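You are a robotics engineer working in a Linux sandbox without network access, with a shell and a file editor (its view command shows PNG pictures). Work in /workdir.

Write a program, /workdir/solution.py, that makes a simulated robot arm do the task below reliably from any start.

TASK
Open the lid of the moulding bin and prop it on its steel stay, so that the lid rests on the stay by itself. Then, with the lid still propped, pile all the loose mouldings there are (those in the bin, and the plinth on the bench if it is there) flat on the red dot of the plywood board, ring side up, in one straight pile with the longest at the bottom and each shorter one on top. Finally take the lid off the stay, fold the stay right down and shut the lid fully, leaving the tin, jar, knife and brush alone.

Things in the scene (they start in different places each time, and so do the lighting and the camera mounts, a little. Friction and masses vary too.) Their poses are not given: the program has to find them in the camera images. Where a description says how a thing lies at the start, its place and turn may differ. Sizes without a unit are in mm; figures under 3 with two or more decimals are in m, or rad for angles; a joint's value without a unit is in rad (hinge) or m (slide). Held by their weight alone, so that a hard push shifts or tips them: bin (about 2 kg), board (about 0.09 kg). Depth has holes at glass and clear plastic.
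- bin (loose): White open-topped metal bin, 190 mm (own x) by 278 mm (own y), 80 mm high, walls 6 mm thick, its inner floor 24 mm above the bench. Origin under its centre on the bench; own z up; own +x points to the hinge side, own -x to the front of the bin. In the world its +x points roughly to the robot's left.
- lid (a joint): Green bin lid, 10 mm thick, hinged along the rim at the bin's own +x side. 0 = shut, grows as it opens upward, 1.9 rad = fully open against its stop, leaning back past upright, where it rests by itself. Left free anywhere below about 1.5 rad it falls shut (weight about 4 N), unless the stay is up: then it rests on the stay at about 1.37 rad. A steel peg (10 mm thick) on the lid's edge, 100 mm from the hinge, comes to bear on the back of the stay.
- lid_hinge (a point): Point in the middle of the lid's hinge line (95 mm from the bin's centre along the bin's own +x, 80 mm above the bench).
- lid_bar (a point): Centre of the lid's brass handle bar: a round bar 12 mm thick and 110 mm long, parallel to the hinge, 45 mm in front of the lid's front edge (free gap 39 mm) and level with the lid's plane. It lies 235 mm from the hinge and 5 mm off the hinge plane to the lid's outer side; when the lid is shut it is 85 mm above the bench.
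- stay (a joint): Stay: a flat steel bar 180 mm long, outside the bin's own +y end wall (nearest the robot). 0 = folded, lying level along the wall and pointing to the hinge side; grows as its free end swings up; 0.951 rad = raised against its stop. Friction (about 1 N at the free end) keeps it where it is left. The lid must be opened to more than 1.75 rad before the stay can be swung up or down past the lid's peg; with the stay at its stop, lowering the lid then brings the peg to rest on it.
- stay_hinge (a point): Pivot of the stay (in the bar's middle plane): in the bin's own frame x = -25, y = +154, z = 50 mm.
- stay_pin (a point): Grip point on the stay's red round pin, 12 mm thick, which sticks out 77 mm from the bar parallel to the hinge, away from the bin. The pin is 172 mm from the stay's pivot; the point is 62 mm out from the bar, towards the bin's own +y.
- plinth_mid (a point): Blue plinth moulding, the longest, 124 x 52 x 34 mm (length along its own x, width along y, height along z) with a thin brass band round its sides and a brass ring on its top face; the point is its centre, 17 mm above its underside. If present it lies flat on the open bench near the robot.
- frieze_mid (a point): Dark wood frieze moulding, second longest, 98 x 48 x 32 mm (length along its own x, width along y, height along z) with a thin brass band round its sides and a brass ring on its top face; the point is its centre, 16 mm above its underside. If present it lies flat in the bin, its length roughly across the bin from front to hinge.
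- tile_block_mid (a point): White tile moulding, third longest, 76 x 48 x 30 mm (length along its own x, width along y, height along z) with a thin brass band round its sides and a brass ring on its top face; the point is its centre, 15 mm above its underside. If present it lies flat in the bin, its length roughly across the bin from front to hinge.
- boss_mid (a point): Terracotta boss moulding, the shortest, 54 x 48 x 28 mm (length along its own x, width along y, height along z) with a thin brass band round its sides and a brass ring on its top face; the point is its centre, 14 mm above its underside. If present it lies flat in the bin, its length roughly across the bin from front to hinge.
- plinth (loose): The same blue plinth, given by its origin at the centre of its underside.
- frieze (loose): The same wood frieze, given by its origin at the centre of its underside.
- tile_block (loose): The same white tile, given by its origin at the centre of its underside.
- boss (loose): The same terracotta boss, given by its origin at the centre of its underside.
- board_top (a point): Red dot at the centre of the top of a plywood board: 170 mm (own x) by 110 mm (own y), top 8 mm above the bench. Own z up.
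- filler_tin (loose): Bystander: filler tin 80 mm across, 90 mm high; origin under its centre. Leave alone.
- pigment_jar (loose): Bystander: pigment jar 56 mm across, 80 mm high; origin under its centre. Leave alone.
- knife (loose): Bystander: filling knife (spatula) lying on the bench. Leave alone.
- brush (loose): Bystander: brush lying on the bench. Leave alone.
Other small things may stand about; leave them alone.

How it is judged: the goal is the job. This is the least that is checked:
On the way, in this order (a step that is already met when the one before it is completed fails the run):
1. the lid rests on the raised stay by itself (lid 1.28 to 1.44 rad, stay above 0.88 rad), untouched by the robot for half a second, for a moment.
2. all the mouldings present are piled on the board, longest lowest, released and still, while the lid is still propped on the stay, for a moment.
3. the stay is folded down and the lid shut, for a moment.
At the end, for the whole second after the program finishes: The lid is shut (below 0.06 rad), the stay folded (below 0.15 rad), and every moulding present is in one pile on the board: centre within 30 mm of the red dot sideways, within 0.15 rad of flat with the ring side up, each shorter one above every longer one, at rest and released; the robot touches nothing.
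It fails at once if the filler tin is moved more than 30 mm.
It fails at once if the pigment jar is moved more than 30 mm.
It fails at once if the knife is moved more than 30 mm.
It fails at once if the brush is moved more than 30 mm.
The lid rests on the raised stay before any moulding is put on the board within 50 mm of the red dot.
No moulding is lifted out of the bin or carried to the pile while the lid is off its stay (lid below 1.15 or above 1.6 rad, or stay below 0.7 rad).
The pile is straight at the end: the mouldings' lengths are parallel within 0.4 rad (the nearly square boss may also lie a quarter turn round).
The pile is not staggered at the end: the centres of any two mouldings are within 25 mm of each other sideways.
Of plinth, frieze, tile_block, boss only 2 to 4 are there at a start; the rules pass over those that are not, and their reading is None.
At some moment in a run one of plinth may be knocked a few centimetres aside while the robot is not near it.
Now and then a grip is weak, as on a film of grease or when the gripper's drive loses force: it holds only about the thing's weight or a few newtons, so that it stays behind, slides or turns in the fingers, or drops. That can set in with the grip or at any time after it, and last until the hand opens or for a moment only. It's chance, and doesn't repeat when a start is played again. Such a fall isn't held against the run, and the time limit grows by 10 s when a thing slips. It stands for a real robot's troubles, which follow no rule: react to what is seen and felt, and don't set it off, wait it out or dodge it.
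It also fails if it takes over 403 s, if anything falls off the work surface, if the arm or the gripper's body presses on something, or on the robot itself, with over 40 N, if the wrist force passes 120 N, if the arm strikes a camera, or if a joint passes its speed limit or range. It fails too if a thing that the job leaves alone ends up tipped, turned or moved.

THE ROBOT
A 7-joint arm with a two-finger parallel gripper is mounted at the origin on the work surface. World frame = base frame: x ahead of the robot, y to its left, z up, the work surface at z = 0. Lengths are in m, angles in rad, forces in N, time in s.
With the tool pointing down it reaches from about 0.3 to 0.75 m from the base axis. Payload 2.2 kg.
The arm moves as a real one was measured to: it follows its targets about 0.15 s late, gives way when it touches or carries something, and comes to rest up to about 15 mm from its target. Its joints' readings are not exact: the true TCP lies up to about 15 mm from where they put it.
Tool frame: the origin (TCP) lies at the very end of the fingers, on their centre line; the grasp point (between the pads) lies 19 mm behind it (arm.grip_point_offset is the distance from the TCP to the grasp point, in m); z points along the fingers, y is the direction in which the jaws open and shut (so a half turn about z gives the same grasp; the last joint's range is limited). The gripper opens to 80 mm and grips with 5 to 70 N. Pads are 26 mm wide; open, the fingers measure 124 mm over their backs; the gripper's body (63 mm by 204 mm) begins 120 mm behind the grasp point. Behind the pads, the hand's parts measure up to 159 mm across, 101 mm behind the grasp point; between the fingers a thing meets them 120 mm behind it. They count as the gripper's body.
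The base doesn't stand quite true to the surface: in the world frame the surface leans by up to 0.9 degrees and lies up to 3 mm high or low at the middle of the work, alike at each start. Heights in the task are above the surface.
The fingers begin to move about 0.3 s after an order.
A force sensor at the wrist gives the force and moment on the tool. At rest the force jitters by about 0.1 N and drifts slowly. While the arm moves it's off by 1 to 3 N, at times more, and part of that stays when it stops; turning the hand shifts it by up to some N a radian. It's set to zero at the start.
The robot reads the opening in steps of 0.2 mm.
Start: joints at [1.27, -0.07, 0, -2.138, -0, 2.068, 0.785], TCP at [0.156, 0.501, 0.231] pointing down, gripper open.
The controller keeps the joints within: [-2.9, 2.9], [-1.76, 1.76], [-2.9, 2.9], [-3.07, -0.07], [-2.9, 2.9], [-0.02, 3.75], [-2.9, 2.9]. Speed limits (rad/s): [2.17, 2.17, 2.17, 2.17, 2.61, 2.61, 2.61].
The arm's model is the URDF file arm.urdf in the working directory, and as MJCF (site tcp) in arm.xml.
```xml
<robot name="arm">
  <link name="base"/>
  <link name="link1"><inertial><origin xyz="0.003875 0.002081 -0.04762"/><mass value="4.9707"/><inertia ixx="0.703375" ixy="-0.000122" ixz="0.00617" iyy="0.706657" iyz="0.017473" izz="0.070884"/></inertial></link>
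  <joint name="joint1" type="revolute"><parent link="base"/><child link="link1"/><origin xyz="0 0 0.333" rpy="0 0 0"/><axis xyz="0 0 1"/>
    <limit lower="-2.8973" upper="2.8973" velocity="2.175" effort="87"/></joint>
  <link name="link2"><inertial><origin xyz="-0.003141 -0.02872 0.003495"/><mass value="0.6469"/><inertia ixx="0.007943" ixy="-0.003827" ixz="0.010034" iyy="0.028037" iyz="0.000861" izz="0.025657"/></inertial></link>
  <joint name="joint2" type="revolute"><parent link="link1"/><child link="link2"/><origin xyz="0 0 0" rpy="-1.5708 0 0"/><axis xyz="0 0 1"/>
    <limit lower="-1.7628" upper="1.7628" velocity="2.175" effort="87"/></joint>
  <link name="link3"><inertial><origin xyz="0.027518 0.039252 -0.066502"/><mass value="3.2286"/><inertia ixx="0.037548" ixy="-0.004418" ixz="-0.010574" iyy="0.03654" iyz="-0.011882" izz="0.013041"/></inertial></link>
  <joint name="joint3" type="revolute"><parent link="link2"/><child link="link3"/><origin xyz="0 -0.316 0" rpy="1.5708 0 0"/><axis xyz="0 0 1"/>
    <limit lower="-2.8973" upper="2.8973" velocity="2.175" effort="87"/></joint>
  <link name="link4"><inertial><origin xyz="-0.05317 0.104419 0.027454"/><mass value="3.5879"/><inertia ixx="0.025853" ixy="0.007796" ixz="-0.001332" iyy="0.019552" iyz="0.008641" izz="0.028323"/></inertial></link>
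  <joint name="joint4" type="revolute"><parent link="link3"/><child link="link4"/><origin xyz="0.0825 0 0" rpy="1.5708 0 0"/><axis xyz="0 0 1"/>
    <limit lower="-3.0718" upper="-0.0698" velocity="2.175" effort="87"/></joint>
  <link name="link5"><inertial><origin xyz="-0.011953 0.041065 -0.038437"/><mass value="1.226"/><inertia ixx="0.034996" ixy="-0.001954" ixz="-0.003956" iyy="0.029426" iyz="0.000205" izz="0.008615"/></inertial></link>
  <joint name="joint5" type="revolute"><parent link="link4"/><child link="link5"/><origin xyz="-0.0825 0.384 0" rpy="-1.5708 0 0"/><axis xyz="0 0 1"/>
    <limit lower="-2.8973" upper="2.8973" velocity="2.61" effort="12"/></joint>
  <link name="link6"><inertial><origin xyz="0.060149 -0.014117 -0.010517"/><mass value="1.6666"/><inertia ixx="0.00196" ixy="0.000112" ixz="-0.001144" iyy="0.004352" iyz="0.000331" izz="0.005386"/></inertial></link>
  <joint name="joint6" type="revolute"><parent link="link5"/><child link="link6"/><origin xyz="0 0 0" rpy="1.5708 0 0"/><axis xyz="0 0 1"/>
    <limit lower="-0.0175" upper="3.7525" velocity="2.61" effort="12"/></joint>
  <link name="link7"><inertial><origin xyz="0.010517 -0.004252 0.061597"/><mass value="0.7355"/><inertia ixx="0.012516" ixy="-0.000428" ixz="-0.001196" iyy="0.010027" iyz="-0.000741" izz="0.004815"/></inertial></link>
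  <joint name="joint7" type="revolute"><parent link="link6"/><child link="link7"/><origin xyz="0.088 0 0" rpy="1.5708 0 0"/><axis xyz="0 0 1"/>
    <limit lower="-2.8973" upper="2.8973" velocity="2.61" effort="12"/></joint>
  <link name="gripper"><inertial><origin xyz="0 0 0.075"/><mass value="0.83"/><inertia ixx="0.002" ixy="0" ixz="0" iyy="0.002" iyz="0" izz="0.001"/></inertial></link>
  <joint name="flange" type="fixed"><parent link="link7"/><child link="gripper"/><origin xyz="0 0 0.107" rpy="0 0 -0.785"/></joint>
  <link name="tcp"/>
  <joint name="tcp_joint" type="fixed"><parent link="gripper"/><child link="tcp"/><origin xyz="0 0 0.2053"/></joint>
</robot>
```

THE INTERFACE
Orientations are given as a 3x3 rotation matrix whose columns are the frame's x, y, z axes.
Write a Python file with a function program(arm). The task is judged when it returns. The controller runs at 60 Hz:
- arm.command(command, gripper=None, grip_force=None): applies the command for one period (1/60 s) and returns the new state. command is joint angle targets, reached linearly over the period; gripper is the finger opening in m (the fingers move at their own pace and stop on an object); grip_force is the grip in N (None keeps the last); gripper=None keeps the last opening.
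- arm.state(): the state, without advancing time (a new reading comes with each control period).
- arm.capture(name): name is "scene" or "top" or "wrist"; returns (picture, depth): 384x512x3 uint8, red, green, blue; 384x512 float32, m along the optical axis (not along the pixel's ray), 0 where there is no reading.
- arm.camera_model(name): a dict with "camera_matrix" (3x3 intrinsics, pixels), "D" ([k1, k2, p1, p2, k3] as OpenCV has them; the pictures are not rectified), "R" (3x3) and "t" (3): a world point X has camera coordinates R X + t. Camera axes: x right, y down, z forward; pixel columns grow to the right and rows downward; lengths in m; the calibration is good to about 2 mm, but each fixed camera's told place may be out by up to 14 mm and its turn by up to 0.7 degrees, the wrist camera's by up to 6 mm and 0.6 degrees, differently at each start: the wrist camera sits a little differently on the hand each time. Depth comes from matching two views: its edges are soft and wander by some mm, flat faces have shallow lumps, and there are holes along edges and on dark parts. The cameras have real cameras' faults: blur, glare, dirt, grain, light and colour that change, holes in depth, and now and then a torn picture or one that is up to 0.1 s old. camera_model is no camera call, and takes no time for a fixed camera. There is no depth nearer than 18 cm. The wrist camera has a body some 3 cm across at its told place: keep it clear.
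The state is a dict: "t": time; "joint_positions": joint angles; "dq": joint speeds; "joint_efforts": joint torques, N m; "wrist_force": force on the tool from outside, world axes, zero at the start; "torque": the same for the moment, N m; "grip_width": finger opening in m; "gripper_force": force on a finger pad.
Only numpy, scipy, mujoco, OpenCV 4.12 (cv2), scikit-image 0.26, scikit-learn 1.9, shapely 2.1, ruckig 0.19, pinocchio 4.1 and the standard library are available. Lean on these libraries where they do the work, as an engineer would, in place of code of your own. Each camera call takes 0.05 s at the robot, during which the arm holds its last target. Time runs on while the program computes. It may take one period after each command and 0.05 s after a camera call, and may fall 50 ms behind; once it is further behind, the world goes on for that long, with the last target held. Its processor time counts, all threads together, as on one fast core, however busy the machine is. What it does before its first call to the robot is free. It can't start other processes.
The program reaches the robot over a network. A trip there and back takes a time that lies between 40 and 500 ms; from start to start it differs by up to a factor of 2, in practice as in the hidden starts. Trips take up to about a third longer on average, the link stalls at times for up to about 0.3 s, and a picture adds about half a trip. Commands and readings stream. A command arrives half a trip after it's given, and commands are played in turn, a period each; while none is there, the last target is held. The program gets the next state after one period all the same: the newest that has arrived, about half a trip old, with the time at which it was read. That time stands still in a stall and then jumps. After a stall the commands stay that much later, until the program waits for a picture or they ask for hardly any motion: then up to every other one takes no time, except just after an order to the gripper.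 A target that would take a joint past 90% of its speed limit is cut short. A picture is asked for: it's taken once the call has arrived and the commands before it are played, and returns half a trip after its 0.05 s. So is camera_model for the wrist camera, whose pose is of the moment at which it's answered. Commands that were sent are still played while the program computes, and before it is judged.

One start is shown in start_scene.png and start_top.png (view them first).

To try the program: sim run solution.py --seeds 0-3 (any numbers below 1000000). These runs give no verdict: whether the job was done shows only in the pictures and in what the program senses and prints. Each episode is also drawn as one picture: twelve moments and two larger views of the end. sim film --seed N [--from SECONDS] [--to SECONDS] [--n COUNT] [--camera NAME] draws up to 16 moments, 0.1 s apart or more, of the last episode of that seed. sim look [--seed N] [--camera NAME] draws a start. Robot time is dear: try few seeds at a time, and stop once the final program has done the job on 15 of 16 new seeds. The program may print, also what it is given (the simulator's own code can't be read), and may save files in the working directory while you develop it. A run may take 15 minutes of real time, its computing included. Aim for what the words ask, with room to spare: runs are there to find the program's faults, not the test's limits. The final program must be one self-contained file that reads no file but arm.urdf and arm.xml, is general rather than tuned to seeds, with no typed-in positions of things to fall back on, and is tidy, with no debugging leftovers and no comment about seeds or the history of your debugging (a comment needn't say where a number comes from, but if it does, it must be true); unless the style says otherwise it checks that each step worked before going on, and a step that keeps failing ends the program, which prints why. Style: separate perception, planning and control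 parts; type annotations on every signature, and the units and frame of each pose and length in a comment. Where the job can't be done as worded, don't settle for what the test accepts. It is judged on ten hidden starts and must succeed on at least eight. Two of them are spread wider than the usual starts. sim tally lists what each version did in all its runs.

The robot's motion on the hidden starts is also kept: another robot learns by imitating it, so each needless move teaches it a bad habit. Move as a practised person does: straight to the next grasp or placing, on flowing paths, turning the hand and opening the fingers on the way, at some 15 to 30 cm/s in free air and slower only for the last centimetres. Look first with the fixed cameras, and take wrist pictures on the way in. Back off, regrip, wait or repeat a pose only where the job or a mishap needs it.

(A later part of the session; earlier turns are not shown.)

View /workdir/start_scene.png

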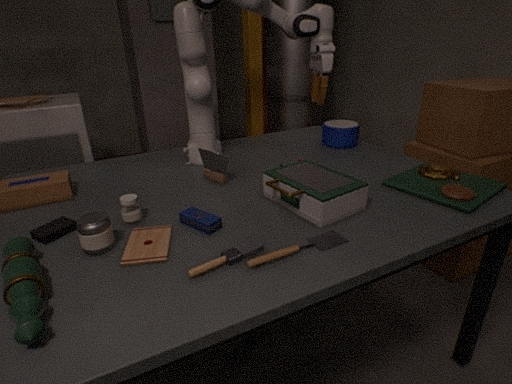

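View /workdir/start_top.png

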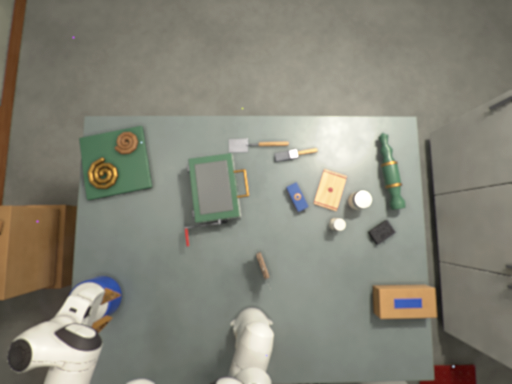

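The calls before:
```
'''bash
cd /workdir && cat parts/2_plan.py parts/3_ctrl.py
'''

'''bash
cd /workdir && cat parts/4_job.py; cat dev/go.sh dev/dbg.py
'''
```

```text

# ----------------------------------------------------------------------------------------
# Planning
# ----------------------------------------------------------------------------------------
# A hand pose is an array: the TCP's world x, y, z (m), then yaw, tilt and roll (rad). With
# tilt and roll zero the fingers point down and tool x, the camera's side, points along yaw.
# Tilt swings the fingers towards the camera's side; roll swings them towards one jaw.

PERIOD = 1 / 60                                      # s
BLEND = np.hanning(32)[1:-1] / np.hanning(32).sum()  # weights of poses a period apart; rounds corners
FREE, NEAR, FINE = 0.27, 0.16, 0.05                  # m/s: in free air, among things, the last centimetre
TURN_RATES = (1.1, 0.7, 0.7)                         # rad/s: yaw, tilt, roll
SHOULDER = np.array([0.0, 0.0, 0.333])               # m
UPPER_ARM, FOREARM, FOREARM_KINK = 0.327, 0.393, 0.212  # m, m, rad
REACH = (0.25, 0.68)                                 # m, comfortable distance from shoulder to wrist
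ROD_DEPTH = 0.024                                    # m, from the fingertips back to a gripped rod
ROD_OPENING = 0.034                                  # m
RELEASE_PLAY = 0.014                                 # m, by which the fingers open to let a moulding go
PLAIN_TILTS = (0.0, 0.2, 0.38)                       # rad, for an ordinary pick
TURNING_TILTS = (0.0, 0.3, -0.3, 0.62, -0.62, 0.79, -0.79, 0.95)  # rad, for one that may turn a moulding over


@dataclass(frozen=True)
class Leg:
    """A straight stretch of a path."""
    pose: Array           # hand pose at its end
    speed: float = FREE   # m/s
    force: float = 20.0   # N, a larger change of the wrist force stops the path


def trace(start: Array, legs: Sequence[Leg]) -> Array:
    """The hand poses along `legs` from the pose `start`, a period apart."""
    poses = []
    for leg in legs:
        change = leg.pose - start
        duration = max(np.linalg.norm(change[:3]) / leg.speed, np.linalg.norm(change[3:] / TURN_RATES))
        poses.append(np.linspace(start, leg.pose, max(1, round(duration / PERIOD)) + 1)[1:])
        start = leg.pose
    return np.vstack(poses)


def hand_pose(position: Array, yaw: float, tilt: float = 0.0, roll: float = 0.0) -> Array:
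    return np.array([*position, yaw, tilt, roll])


def hand_axes(poses: Array) -> Array:
    """The tool axes (columns) of one hand pose or of several."""
    return Rotation.from_euler("ZYX", poses[..., 3:] * (1, -1, 1) + (0, 0, np.pi)).as_matrix()


def hand_frame(pose: Array) -> Frame:
    return Frame(pose[:3], hand_axes(pose))


def pose_of(tool: Frame) -> Array:
    """The hand pose of a tool frame, with the yaw that is nearest the middle of the last joint's range."""
    axes, middle = tool.axes, np.arctan2(tool.origin[1], tool.origin[0]) + np.pi / 4
    return hand_pose(tool.origin, middle + wrap(tool.yaw - middle), np.arcsin(np.clip(axes[2, 0], -1, 1)),
                     np.arctan2(-axes[2, 1], -axes[2, 2]))


def shifted(pose: Array, offset: Array) -> Array:
    """A hand pose moved by `offset` (m)."""
    return pose + (*offset, 0.0, 0.0, 0.0)


def backed_off(pose: Array, distance: float) -> Array:
    """A hand pose drawn back by `distance` (m) along the fingers."""
    return shifted(pose, -distance * hand_axes(pose)[:, 2])


def wrist_frames(poses: Array) -> tuple[Array, Array, Array]:
    """Roughly, for each hand pose with the elbow up: the wrist's centre (m), the axes there (columns:
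    towards the last joint, towards the forearm's bulge, along the fingers), and its bend (rad)."""
    along = hand_axes(poses)[..., 2]
    centre = last_joint = poses[:, :3] - 0.312 * along
    for _ in range(3):
        radius, rise = np.hypot(centre[:, 0], centre[:, 1]), centre[:, 2] - SHOULDER[2]
        stretch = np.hypot(radius, rise)
        spread = (stretch ** 2 + FOREARM ** 2 - UPPER_ARM ** 2) / (2 * stretch * FOREARM)
        pitch = np.arctan2(rise, radius) - np.arccos(np.clip(spread, -1, 1)) - FOREARM_KINK
        forearm = centre * (1, 1, 0) * (np.cos(pitch) / radius)[:, None] + np.outer(np.sin(pitch), UP)
        side = np.cross(forearm, along)
        side *= np.sign(np.sum(side * np.cross(UP, centre), axis=1, keepdims=True))
        side /= np.linalg.norm(side, axis=1, keepdims=True) + 1e-9
        ahead = np.cross(along, side)
        centre = last_joint - 0.088 * ahead
    bend = np.arctan2(np.sum(forearm * ahead, axis=1), np.sum(forearm * along, axis=1))
    return centre, np.stack([ahead, side, along], axis=-1), bend


def overreach(poses: Array) -> Array:
    """By how much (m) each hand pose is out of easy reach. A nearly straight wrist, which is
    singular, and a yaw near the end of the last joint's range count too."""
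    centres, _, bend = wrist_frames(poses)
    stretch = np.linalg.norm(centres - SHOULDER, axis=1)
    twist = np.abs(poses[:, 3] - np.arctan2(poses[:, 1], poses[:, 0]) - np.pi / 4)
    return (np.maximum(np.maximum(stretch - REACH[1], REACH[0] - stretch), 0)
            + 0.2 * np.maximum(0.36 - bend, 0) + 0.1 * np.maximum(twist - 2.3, 0))


def box_points(xs: Iterable[float], ys: Iterable[float], zs: Iterable[float]) -> Array:
    return np.array(list(product(xs, ys, zs)))


def finger_points(opening: float) -> Array:
    """Points (m, tool frame) on the tapering fingers at an `opening` (m)."""
    backs = np.concatenate([np.arange(0.0, 0.06, 0.006), (0.07, 0.085, 0.12)])  # m, from the tips
    thickness = np.interp(backs, (0.0, 0.04, 0.085), (0.002, 0.021, 0.040))
    profile = [*zip(thickness, backs), (0.0, 0.0), (0.0, 0.01), (0.0, 0.02)]
    return np.array([(x, side * (opening / 2 + out), -back) for out, back in profile
                     for side in (-1, 1) for x in (-PAD_HALF_WIDTH, PAD_HALF_WIDTH)])


RING = np.exp(1j * np.linspace(0, 2 * np.pi, 8, endpoint=False))
BODY_POINTS = np.vstack([  # m, tool frame: the gripper's body, the camera, the last link
    box_points((-0.03, 0.03), np.linspace(-0.102, 0.102, 9), (-0.139, -0.17)),
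    box_points((-0.03, 0.03), (-0.095, 0.095), (-0.205,)),
    box_points((0.062, 0.100), (0.004, 0.042), (-0.167, -0.205)),
    [(0.05 * spoke.real, 0.05 * spoke.imag, z) for spoke in RING for z in (-0.23, -0.28)]])
WRIST_POINTS = np.array([  # m, in the axes of wrist_frames: the wrist with the forearm's bulge
    (radius * spoke.real, side, radius * spoke.imag) for spoke in RING[:5]
    for side, radius in ((-0.04, 0.05), (0.03, 0.05), (0.07, 0.05), (0.105, 0.05), (0.128, 0.03))])


def nearest(points: Array, obstacles: Sequence[Box]) -> Array:
    """For each row of points (m), the least distance (m) to an obstacle, up to 0.04."""
    flat = points.reshape(-1, 3)
    low, high = flat.min(axis=0) - 0.04, flat.max(axis=0) + 0.04
    gaps = np.full(len(points), 0.04)
    for box in obstacles:
        extent = np.abs(box.frame.axes) @ box.size / 2
        if np.all(box.centre + extent > low) and np.all(box.centre - extent < high):
            gaps = np.minimum(gaps, box.distance(points).min(axis=1))
    return gaps


def tool_clearance(poses: Array, points: Array, obstacles: Sequence[Box]) -> Array:
    """For each hand pose, the distance (m) from tool-frame `points` (m) to the obstacles."""
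    return nearest(points @ hand_axes(poses).transpose(0, 2, 1) + poses[:, None, :3], obstacles)


def arm_clearance(poses: Array, obstacles: Sequence[Box]) -> Array:
    """For each hand pose, the distance (m) from the gripper's body and the wrist to the obstacles."""
    centres, axes, _ = wrist_frames(poses)
    return np.minimum(tool_clearance(poses, BODY_POINTS, obstacles),
                      nearest(WRIST_POINTS @ axes.transpose(0, 2, 1) + centres[:, None], obstacles))


def route(start: Array, goal: Array, scene: Scene, tips: Array, carried: str | None = None) -> list[Leg]:
    """The shortest of some simple paths between two hand poses that keeps clear of things.

    `tips` are the points (m, tool frame) of the fingers and of the `carried` moulding.
    """
    obstacles = scene.obstacles(carried)

    def gaps(poses: Array) -> Array:
        return np.minimum(tool_clearance(poses, tips, obstacles), arm_clearance(poses, obstacles))

    ways = [[goal]]
    front, end = -scene.bin.axes[:, 0], scene.bin.axes[:, 1]
    for size in (0.02, 0.04, 0.07, 0.11, 0.16, 0.23):
        for share, side in product((0.15, 0.5, 0.85), (UP, front, end, UP + front, UP + end)):
            ways.append([shifted(start + share * (goal - start), size * side), goal])
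        top = max(start[2], goal[2]) + size - 0.02
        ways.append([shifted(pose, (top - pose[2]) * UP) for pose in (start, goal)] + [goal])
    ways.sort(key=lambda way: np.linalg.norm(np.diff([start, *way], axis=0)[:, :3], axis=1).sum())

    ends, strain = gaps(np.array([start, goal])) - 0.002, overreach(np.array([start, goal])).max()
    best: tuple[float, list[Leg]] = (np.inf, [])
    for way in ways:
        legs = [Leg(pose) for pose in way]
        poses = ndimage.convolve1d(trace(start, legs), BLEND, axis=0, mode="nearest")[::5]
        room = [gap + 0.2 * np.linalg.norm(poses[:, :3] - pose[:3], axis=1) for gap, pose in zip(ends, (start, goal))]
        lack = np.max(np.minimum(np.minimum(*room), 0.02) - gaps(poses))
        lack = max(lack, overreach(poses).max() - strain - 0.01)
        if lack < best[0]:
            best = (lack, legs)
        if lack <= 0:
            break
    return best[1]


def look_pose(target: Array, yaw: float, behind: float, above: float, tilt: float = 0.0) -> Array:
    """A hand pose `behind` and `above` (m) a target (m), from which the wrist camera sees it past
    the fingers. The hand tilts more if it would be out of reach."""
    poses = np.array([hand_pose(target - behind * heading(yaw) + above * UP, yaw, tilt + more)
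                      for more in np.arange(0.0, 0.6, 0.1)])
    return poses[np.argmin(overreach(poses))]


def with_room(pose: Array, scene: Scene) -> Array:
    """A hand pose for a picture, moved up and away from the lid if it is short of room."""
    poses = np.array([shifted(pose, step * (0.025 * UP - 0.02 * scene.bin.axes[:, 0])) for step in range(6)])
    gaps = np.minimum(arm_clearance(poses, scene.obstacles()),
                      tool_clearance(poses, finger_points(FULL_OPENING), scene.obstacles()))
    return poses[np.argmax(np.minimum(gaps, 0.012))]


@dataclass(frozen=True)
class RodGrasp:
    """How the hand holds a lever's rod. The rod turns between the pads as the lever swings."""
    bin: Frame
    lever: Lever
    tilt: float  # rad, of the fingers away from the bin's near end
    lean: float  # rad, of the hand towards the hinge side at angle 0; none at the far stop

    def pose(self, angle: float) -> Array:
        """The hand pose at the lever's `angle` (rad)."""
        rod = self.bin.moved(self.lever.rod(angle), self.lean * (1 - angle / self.lever.travel), "y")
        hand = rod.axes @ hand_axes(hand_pose(np.zeros(3), -np.pi / 2, self.tilt))
        return backed_off(pose_of(Frame(rod.origin, hand)), -ROD_DEPTH)

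    def swing(self, start: float, end: float) -> list[Leg]:
        """The arc from `start` to `end` (rad), slow at its end."""
        return [Leg(self.pose(angle), NEAR + 0.02 if abs(end - angle) > 0.05 else FINE, 25.0)
                for angle in np.linspace(start, end, int(abs(end - start) / 0.04) + 2)[1:]]


def plan_rod_grasp(scene: Scene, lever: Lever, angles: Sequence[float]) -> RodGrasp:
    """The plainest grasp that stays in reach and clear of other things between two `angles` (rad)."""
    things = [*scene.clutter, *scene.mouldings.values()]
    lid = lid_boxes(scene.bin, scene.angles[LID]) if lever is STAY else []

    def cost(grasp: RodGrasp) -> float:
        poses = np.array([grasp.pose(angle) for angle in np.linspace(*angles, 8)])
        poses = np.vstack([poses, backed_off(poses[0], 0.06), backed_off(poses[-1], 0.06)])
        gap = min(tool_clearance(poses, finger_points(ROD_OPENING), things).min(),
                  arm_clearance(poses, things + lid).min() - 0.004)
        return overreach(poses).max() + 2 * max(0.01 - gap, 0) + 0.01 * (abs(grasp.tilt - 0.25) + abs(grasp.lean))

    if lever is LID:
        options = product((0.1, 0.25, 0.4, 0.55, 0.7), (0.0, 0.15, 0.3))
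    else:
        options = product((0.0, 0.12, 0.25, 0.4), (-0.25, -0.12, 0.0, 0.12))
    return min((RodGrasp(scene.bin, lever, tilt, lean) for tilt, lean in options), key=cost)


@dataclass(frozen=True)
class Grasp:
    """How the hand takes a moulding."""
    pose: Array       # hand pose as the fingers shut
    clear: Array      # hand pose on the way in and out, with the moulding clear of what is round it
    opening: float    # m, on the way in
    width: float      # m, of the moulding between the pads
    held: Box         # the moulding in the tool frame, once squared up by the pads
    merit: float      # m, roughly the room it has, less penalties

    def tips(self) -> Array:
        """Points (m, tool frame) on the shut fingers and the moulding."""
        corners = box_points((-0.5, -0.25, 0.0, 0.25, 0.5), (-0.5, 0.5), (-0.5, 0.5)) * self.held.size
        return np.vstack([finger_points(self.width), self.held.frame.to_world(corners)])

    def placing(self, frame: Frame) -> Array:
        """The hand pose that brings the moulding's own frame to `frame`."""
        axes = frame.axes @ self.held.frame.axes.T
        return pose_of(Frame(frame.origin - axes @ self.held.centre, axes))


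def plan_grasps(scene: Scene, name: str, yaw: float, tilts: Sequence[float]) -> Iterator[Grasp]:
    """The best grasp of a moulding for each way round and each of `tilts` (rad), where there is one.

    A grasp is better the deeper, the more upright, the nearer to `yaw` (rad), and the more room it
    has. In the bin the hand rolls a little, to fit between the front wall and the propped lid.
    """
    box, obstacles = scene.mouldings[name], scene.obstacles(name)
    inside, front = scene.in_bin(box.centre), -scene.bin.axes[:, 0]
    way_out, rolls = 0.05 * UP, (0.0,)
    if inside:
        way_out = max(BIN_SIZE[2] + 0.028 + box.rise - scene.bin.to_own(box.centre)[2], 0.05) * UP + 0.016 * front
        rolls = (0.0, 0.05, 0.1, 0.15, 0.22, 0.32, 0.45)
    for axis, side, tilt in product(range(3), (1, -1), tilts):
        jaws, width = side * box.frame.axes[:, axis], box.size[axis]
        if width > FULL_OPENING - 0.003 or abs(jaws[2]) > 0.72:
            continue
        down = jaws * jaws[2] - UP
        down /= np.linalg.norm(down)
        square = Frame(box.centre, np.column_stack([np.cross(jaws, down), jaws, down])).moved(turn=tilt, axis="y")
        lean = np.sign(jaws @ front)  # the sense of roll that leans the hand away from the lid
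        depths = (0.009, 0.005, 0.001, -0.002) if abs(tilt) < 0.5 else (0.001,)  # m, of the tips past the centre
        options = list(product(rolls, depths))
        poses = np.array([pose_of(square.moved((0, 0, depth - 0.01), lean * roll, "x").moved((0, 0, 0.01)))
< truncated lines 283-289 >
...       - overreach(poses) - overreach(clear) + np.array(options) @ (-0.012, 0.25)
                  - 0.006 * abs(tilt) - 0.008 * np.abs(poses[:, 3] - yaw))
        choices = []
        for opening in np.minimum(width + np.array([0.008, 0.012, 0.022]), FULL_OPENING):
            gaps = tool_clearance(poses, finger_points(opening), [box, *obstacles])
            total = merits + np.minimum(gaps, 0) + np.minimum(gaps, 0.005) + 0.2 * np.minimum(gaps, 0.01)
            total[(gaps < -0.005) | (room < (-0.005 if inside else 0.005))] = -1.0
            choices.append((float(total.max()), int(total.argmax()), float(opening)))
        merit, index, opening = max(choices)
        tool = square.moved((0, 0, options[index][1]))
        held = Box(Frame(tool.to_own(box.centre), tool.axes.T @ box.frame.axes), box.size)
        if merit + 0.008 * abs(poses[index, 3] - yaw) > -0.07:
            yield Grasp(poses[index], clear[index], opening, width, held, merit)


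Place = tuple[Frame, float]  # a pose for a moulding's own frame, and a penalty (m) on choosing it


def hand_strain(poses: Array, opening: float, obstacles: Sequence[Box]) -> Array:
    """For each hand pose, by how much (m) it is out of reach or short of room at an `opening` (m)."""
    gaps = np.minimum(tool_clearance(poses, finger_points(opening), obstacles), arm_clearance(poses, obstacles) - 0.01)
    return overreach(poses) + np.maximum(0.003 - gaps, 0)


def plan_placing(grasp: Grasp, places: Sequence[Place], obstacles: Sequence[Box]) -> tuple[float, Frame] | None:
    """The best of `places` for a moulding held in `grasp`, with its cost (m)."""
    usable = [place for place in places if (place[0].axes @ grasp.held.frame.axes.T)[2, 2] < -0.53]  # fingers down
    if not usable:
        return None
    poses = np.array([grasp.placing(frame) for frame, _ in usable])
    strain = hand_strain(poses, grasp.width + RELEASE_PLAY, obstacles)
    costs = 2 * strain + 0.003 * np.abs(poses[:, 3:] - grasp.pose[3:]).sum(axis=1) + [cost for _, cost in usable]
    costs[strain > 0.02] = np.inf
    return (float(costs.min()), usable[costs.argmin()][0]) if np.isfinite(costs.min()) else None


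def plan_transfer(scene: Scene, name: str, yaw: float, tilts: Sequence[float],
                  places: Sequence[Place]) -> tuple[Grasp, Frame] | None:
    """The best grasp of a moulding together with the best of `places`; `yaw` (rad) is the hand's now."""
    plans = []
    for grasp in plan_grasps(scene, name, yaw, tilts):
        placing = plan_placing(grasp, places, scene.obstacles(name))
        if placing is not None:
            plans.append((placing[0] - grasp.merit, grasp, placing[1]))
    return min(plans, key=lambda plan: plan[0])[1:] if plans else None


def quarter_turns(box: Box) -> int:
    """How many picks, each with a quarter turn, it takes to bring a moulding's ring side up."""
    up = box.frame.axes[2]
    axis = int(np.argmax(np.abs(up)))
    if axis == 2:
        return 0 if up[2] > 0 else 2
    return 1 if box.size[1 - axis] < 0.06 else 2


def spare_places(scene: Scene, name: str) -> list[Place]:
    """Ways to put a moulding down on a free part of the bench; the nearer to ring side up the better."""
    box, obstacles = scene.mouldings[name], scene.obstacles(name)
    spots = np.array([radius * heading(bearing) for radius in np.arange(0.38, 0.6, 0.03)
                      for bearing in np.arange(-0.9, 0.9, 0.06)])
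    spots = scene.bin.to_world(scene.bin.to_own(spots) * (1, 1, 0))
    room = np.min([thing.distance(spots) for thing in obstacles[1:]], axis=0)  # all but the bench
    spot = spots[np.argmax(np.minimum(room, 0.12) - 0.1 * np.linalg.norm(spots - box.centre, axis=1))]
    places = []
    for up, sign, yaw in product(range(3), (1, -1), np.arange(0, 2 * np.pi, np.pi / 4)):
        level = plane_frame(spot, scene.bin.axes[:, 2], yaw).moved((0, 0, box.size[up] / 2))
        frame = Frame(level.origin, np.roll(level.axes * (1, sign, sign), up + 1, axis=1))
        turns = quarter_turns(Box(frame, box.size))
        penalty = 0.1 * turns
        if turns:  # the last turn starts from the ring's side, the one before it from either end
            sides = [frame.axes[:, 2]] if turns == 1 else [frame.axes[:, 0], -frame.axes[:, 0]]
            nexts = [pose_of(hand_frame(hand_pose(frame.origin, np.arctan2(side[1], side[0]) + way, tilt)))
                     for side in sides for way, tilt in ((np.pi, np.pi / 4), (0.0, -np.pi / 4))]
            penalty += 6 * hand_strain(np.array(nexts), FULL_OPENING, obstacles).min()
        places.append((frame, float(penalty)))
    return places


# ----------------------------------------------------------------------------------------
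# Control
# ----------------------------------------------------------------------------------------

# Added to the joint readings (rad); fitted to wrist pictures of one scene from many poses.
JOINT_OFFSETS = np.array([-1.4, -3.0, 1.4, -7.8, 23.1, -14.7, 12.0]) * 1e-3
JOINT_LOW = np.array([-2.8, -1.66, -2.8, -3.02, -2.8, 0.08, -2.8])    # rad
JOINT_HIGH = np.array([2.8, 1.66, 2.8, -0.2, 2.8, 3.65, 2.8])         # rad
JOINT_SHARE = np.array([1.0, 1.0, 0.15, 1.0, 1.0, 1.0, 1.0])         # of a motion; the elbow swings little
JOINT_STEP, COMMAND_STEP = 1.4 * PERIOD, 1.85 * PERIOD                # rad, the most in one period

# The arm's servo and friction, checked against and fitted to its torques in free motion.
JOINT_STIFFNESS = np.diag([40.0, 30.0, 50.0, 25.0, 35.0, 25.0, 10.0])   # N m/rad
JOINT_DAMPING = np.diag([4.0, 6.0, 5.0, 5.0, 3.0, 2.0, 1.0])            # N m s/rad
FLANGE_STIFFNESS = np.diag([750.0] * 3 + [15.0] * 3)                    # N/m, N m/rad
FLANGE_DAMPING = np.diag([37.0] * 3 + [2.0] * 3)                        # N s/m, N m s/rad
JOINT_FRICTION = np.array([0.96, 1.35, 0.90, 0.70, 0.93, 0.84, 0.37])   # N m
JOINT_BIAS = np.array([0.0, -1.25, 0.0, 0.90, 0.0, 0.25, 0.0])          # N m


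class ArmModel:
    """Kinematics of the arm, and the lead its soft servo needs to stay on a path."""

    def __init__(self) -> None:
        self.model = mujoco.MjModel.from_xml_path("arm.xml")
        self.data = mujoco.MjData(self.model)

    def tool(self, joints: Array) -> Frame:
        """The tool frame at true joint angles (rad)."""
        self.data.qpos[:] = joints
        mujoco.mj_kinematics(self.model, self.data)
        mujoco.mj_comPos(self.model, self.data)
        return Frame(self.data.site_xpos[0].copy(), self.data.site_xmat[0].reshape(3, 3).copy())

    def solve(self, joints: Array, target: Frame, relax: float) -> Array:
        """Joint angles (rad) near `joints` that reach `target`, eased by `relax` to an upright elbow."""
        jacobian = np.zeros((6, 7))
        for _ in range(3):
            tool = self.tool(joints)
            mujoco.mj_jacSite(self.model, self.data, jacobian[:3], jacobian[3:], 0)
            error = np.concatenate([target.origin - tool.origin,
                                    Rotation.from_matrix(target.axes @ tool.axes.T).as_rotvec()])
            weighted = (jacobian * JOINT_SHARE).T
            inverse = weighted @ np.linalg.inv(jacobian @ weighted + 1e-4 * np.eye(6))
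            ease = -relax * joints * (0.0, 0.0, 1.0, 0.0, 0.1, 0.0, 0.0)
            joints = np.clip(joints + ease + inverse @ (error - jacobian @ ease), JOINT_LOW, JOINT_HIGH)
        return joints

    def lead(self, joints: Array, speed: Array, acceleration: Array, sliding: Array) -> Array:
        """How far (rad) the targets must lead `joints`; `sliding` is each joint's way, -1 to 1."""
        self.tool(joints)
        flange, inertial = np.zeros((6, 7)), np.zeros(7)
        mujoco.mj_jacBody(self.model, self.data, flange[:3], flange[3:], self.model.body("gripper").id)
        mujoco.mj_crb(self.model, self.data)
        mujoco.mj_mulM(self.model, self.data, inertial, acceleration)
        torque = ((JOINT_DAMPING + flange.T @ FLANGE_DAMPING @ flange) @ speed + inertial
                  + JOINT_FRICTION * sliding + JOINT_BIAS)
        return np.linalg.solve(JOINT_STIFFNESS + flange.T @ FLANGE_STIFFNESS @ flange, torque)


class Controller:
    """Streams the hand along paths with rounded corners, and works the fingers."""

    def __init__(self, arm: Any) -> None:
        self.arm, self.model = arm, ArmModel()
        self.state = arm.state()
        self.command = np.array(self.state["joint_positions"])     # rad, the last targets sent
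        self.joints = self.command + JOINT_OFFSETS                  # rad, wanted true angles
        self.solved, self.phase = self.joints, 0.0                  # rad, periods: the path's latest angles
        self.speed, self.acceleration = np.zeros(7), np.zeros(7)    # rad/s, rad/s^2
        self.way, self.sliding = np.zeros(7), np.zeros(7)           # each joint's last way, -1 to 1
        self.force = np.zeros(3)                                    # N, smoothed wrist force
        self.pose = pose_of(self.model.tool(self.joints))           # hand pose at the path's end
        self.recent = deque([self.pose] * len(BLEND), len(BLEND))
        self.opening, self.grip_force = FULL_OPENING, 20.0          # m, N: as ordered

    @property
    def width(self) -> float:
        """Measured finger opening (m)."""
        return float(self.state["grip_width"])

    def tool(self) -> Frame:
        """Measured tool frame."""
        return self.model.tool(self.arm.state()["joint_positions"] + JOINT_OFFSETS)

    def _step(self, pose: Array) -> None:
        """Feed one hand pose to the blend. It takes one period, or longer if a joint would be too fast."""
        self.pose = pose
        self.recent.append(pose)
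        relax = 0.01 * min(1.0, np.abs(self.speed).max() / 0.5) ** 2
        start = self.solved
        self.solved = self.model.solve(start, hand_frame(BLEND @ np.array(self.recent)), relax)
        periods = max(1.0, np.abs(self.solved - start).max() / JOINT_STEP)
        while self.phase + 1 <= periods + 1e-9:
            self.phase += 1
            self._send(start + (self.solved - start) * self.phase / periods)
        self.phase -= periods

    def _send(self, joints: Array) -> None:
        """Command true joint angles (rad) for one period."""
        step = joints - self.joints
        self.acceleration += 0.5 * (np.clip((step / PERIOD - self.speed) / PERIOD, -8, 8) - self.acceleration)
        self.joints, self.speed = joints, step / PERIOD
        self.way = np.clip(self.way + step / 0.0005, -1.0, 1.0)
        self.sliding += 0.3 * (self.way - self.sliding)
        target = joints - JOINT_OFFSETS + self.model.lead(joints, self.speed, self.acceleration, self.sliding)
        self.command = self.command + np.clip(target - self.command, -COMMAND_STEP, COMMAND_STEP)
        self.state = self.arm.command(self.command, self.opening, self.grip_force)
        self.force += 0.3 * (self.state["wrist_force"] - self.force)

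    def hold(self, duration: float) -> None:
        for _ in range(round(duration / PERIOD)):
            self._step(self.pose)

    def follow(self, legs: Sequence[Leg], holding: float = -1.0) -> bool:
        """Feed in `legs`; what comes next blends with their end. Stops and returns False if the
        fingers close past `holding` (m), or if the hand meets more than a leg's force."""
        unloaded = self.force.copy()
        for leg in legs:
            for pose in trace(self.pose, [leg]):
                self._step(pose)
                if np.linalg.norm(self.force - unloaded) > leg.force:
                    self.follow([Leg(hand_pose(self.tool().origin, *self.pose[3:]), FREE, np.inf)])  # stop pressing
                    return False
                if self.width < holding:
                    return False
        return True

    def settle(self) -> None:
        """Let the blend run out, so that the hand comes to rest at the path's end."""
        self.hold(len(BLEND) * PERIOD + 0.1)

    def grip(self, force: float) -> float:
        """Shut the fingers with `force` (N) as the hand comes to rest; the width (m) they stop at."""
        self.hold(0.1)
        before, self.opening, self.grip_force = self.width, 0.0, force
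        width, since = before, self.state["t"]
        for _ in range(round(3.0 / PERIOD)):
            self._step(self.pose)
            if abs(self.width - width) > 0.0005:
                width, since = self.width, self.state["t"]
            elif width < before - 0.002 and self.state["t"] - since > 0.08:
                break
        return self.width

    def release(self, opening: float) -> None:
        """Open the fingers to `opening` (m) as the hand comes to rest; returns once they have let go."""
        self.hold(0.25)
        held, self.opening = self.width, opening
        for _ in range(round(2.0 / PERIOD)):
            self._step(self.pose)
            if self.width > min(held + 0.003, opening - 0.002):
                break


class Cameras:
    """Takes pictures and places them in the world frame."""

    def __init__(self, arm: Any, control: Controller) -> None:
        self.arm, self.control = arm, control
        models = {name: arm.camera_model(name) for name in ("top", "scene", "wrist")}
        self.lenses = {name: Lens(model) for name, model in models.items()}
        self.poses = {name: camera_frame(model) for name, model in models.items()}
        tool = control.model.tool(arm.state()["joint_positions"])
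        told = Frame(tool.to_own(self.poses["wrist"].origin), tool.axes.T @ self.poses["wrist"].axes)
        self.mount = calibrate_mount(arm.capture("wrist")[1], self.lenses["wrist"], told, control.width)
        self.frames: dict[str, tuple[Array, Array]] = {}
        self.bench: Array | None = None  # the plane as the wrist camera first saw it

    def fixed(self, name: str) -> View:
        """A view from the "top" or the "scene" camera."""
        self.frames[name] = self.arm.capture(name)
        return self.last(name)

    def last(self, name: str) -> View:
        """A fixed camera's latest picture, placed by the camera's present pose."""
        return View(*self.frames[name], self.lenses[name], self.poses[name])

    def correct(self, name: str, offset: Array) -> None:
        """Move a fixed camera's told place by `offset` (m)."""
        self.poses[name] = Frame(self.poses[name].origin + offset, self.poses[name].axes)

    def wrist(self) -> View:
        """A wrist view from the end of the current path."""
        self.control.settle()
        for _ in range(3):
            picture, depth = self.arm.capture("wrist")
            if np.abs(self.arm.state()["dq"]).max() < 0.02:  # else the hand was still creeping
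                break
        tool = self.control.tool()
        camera = Frame(tool.to_world(self.mount.origin), tool.axes @ self.mount.axes)
        view = View(picture, depth, self.lenses["wrist"], camera, self.bench)
        if self.bench is None:
            self.bench = view.bench
        return view
```

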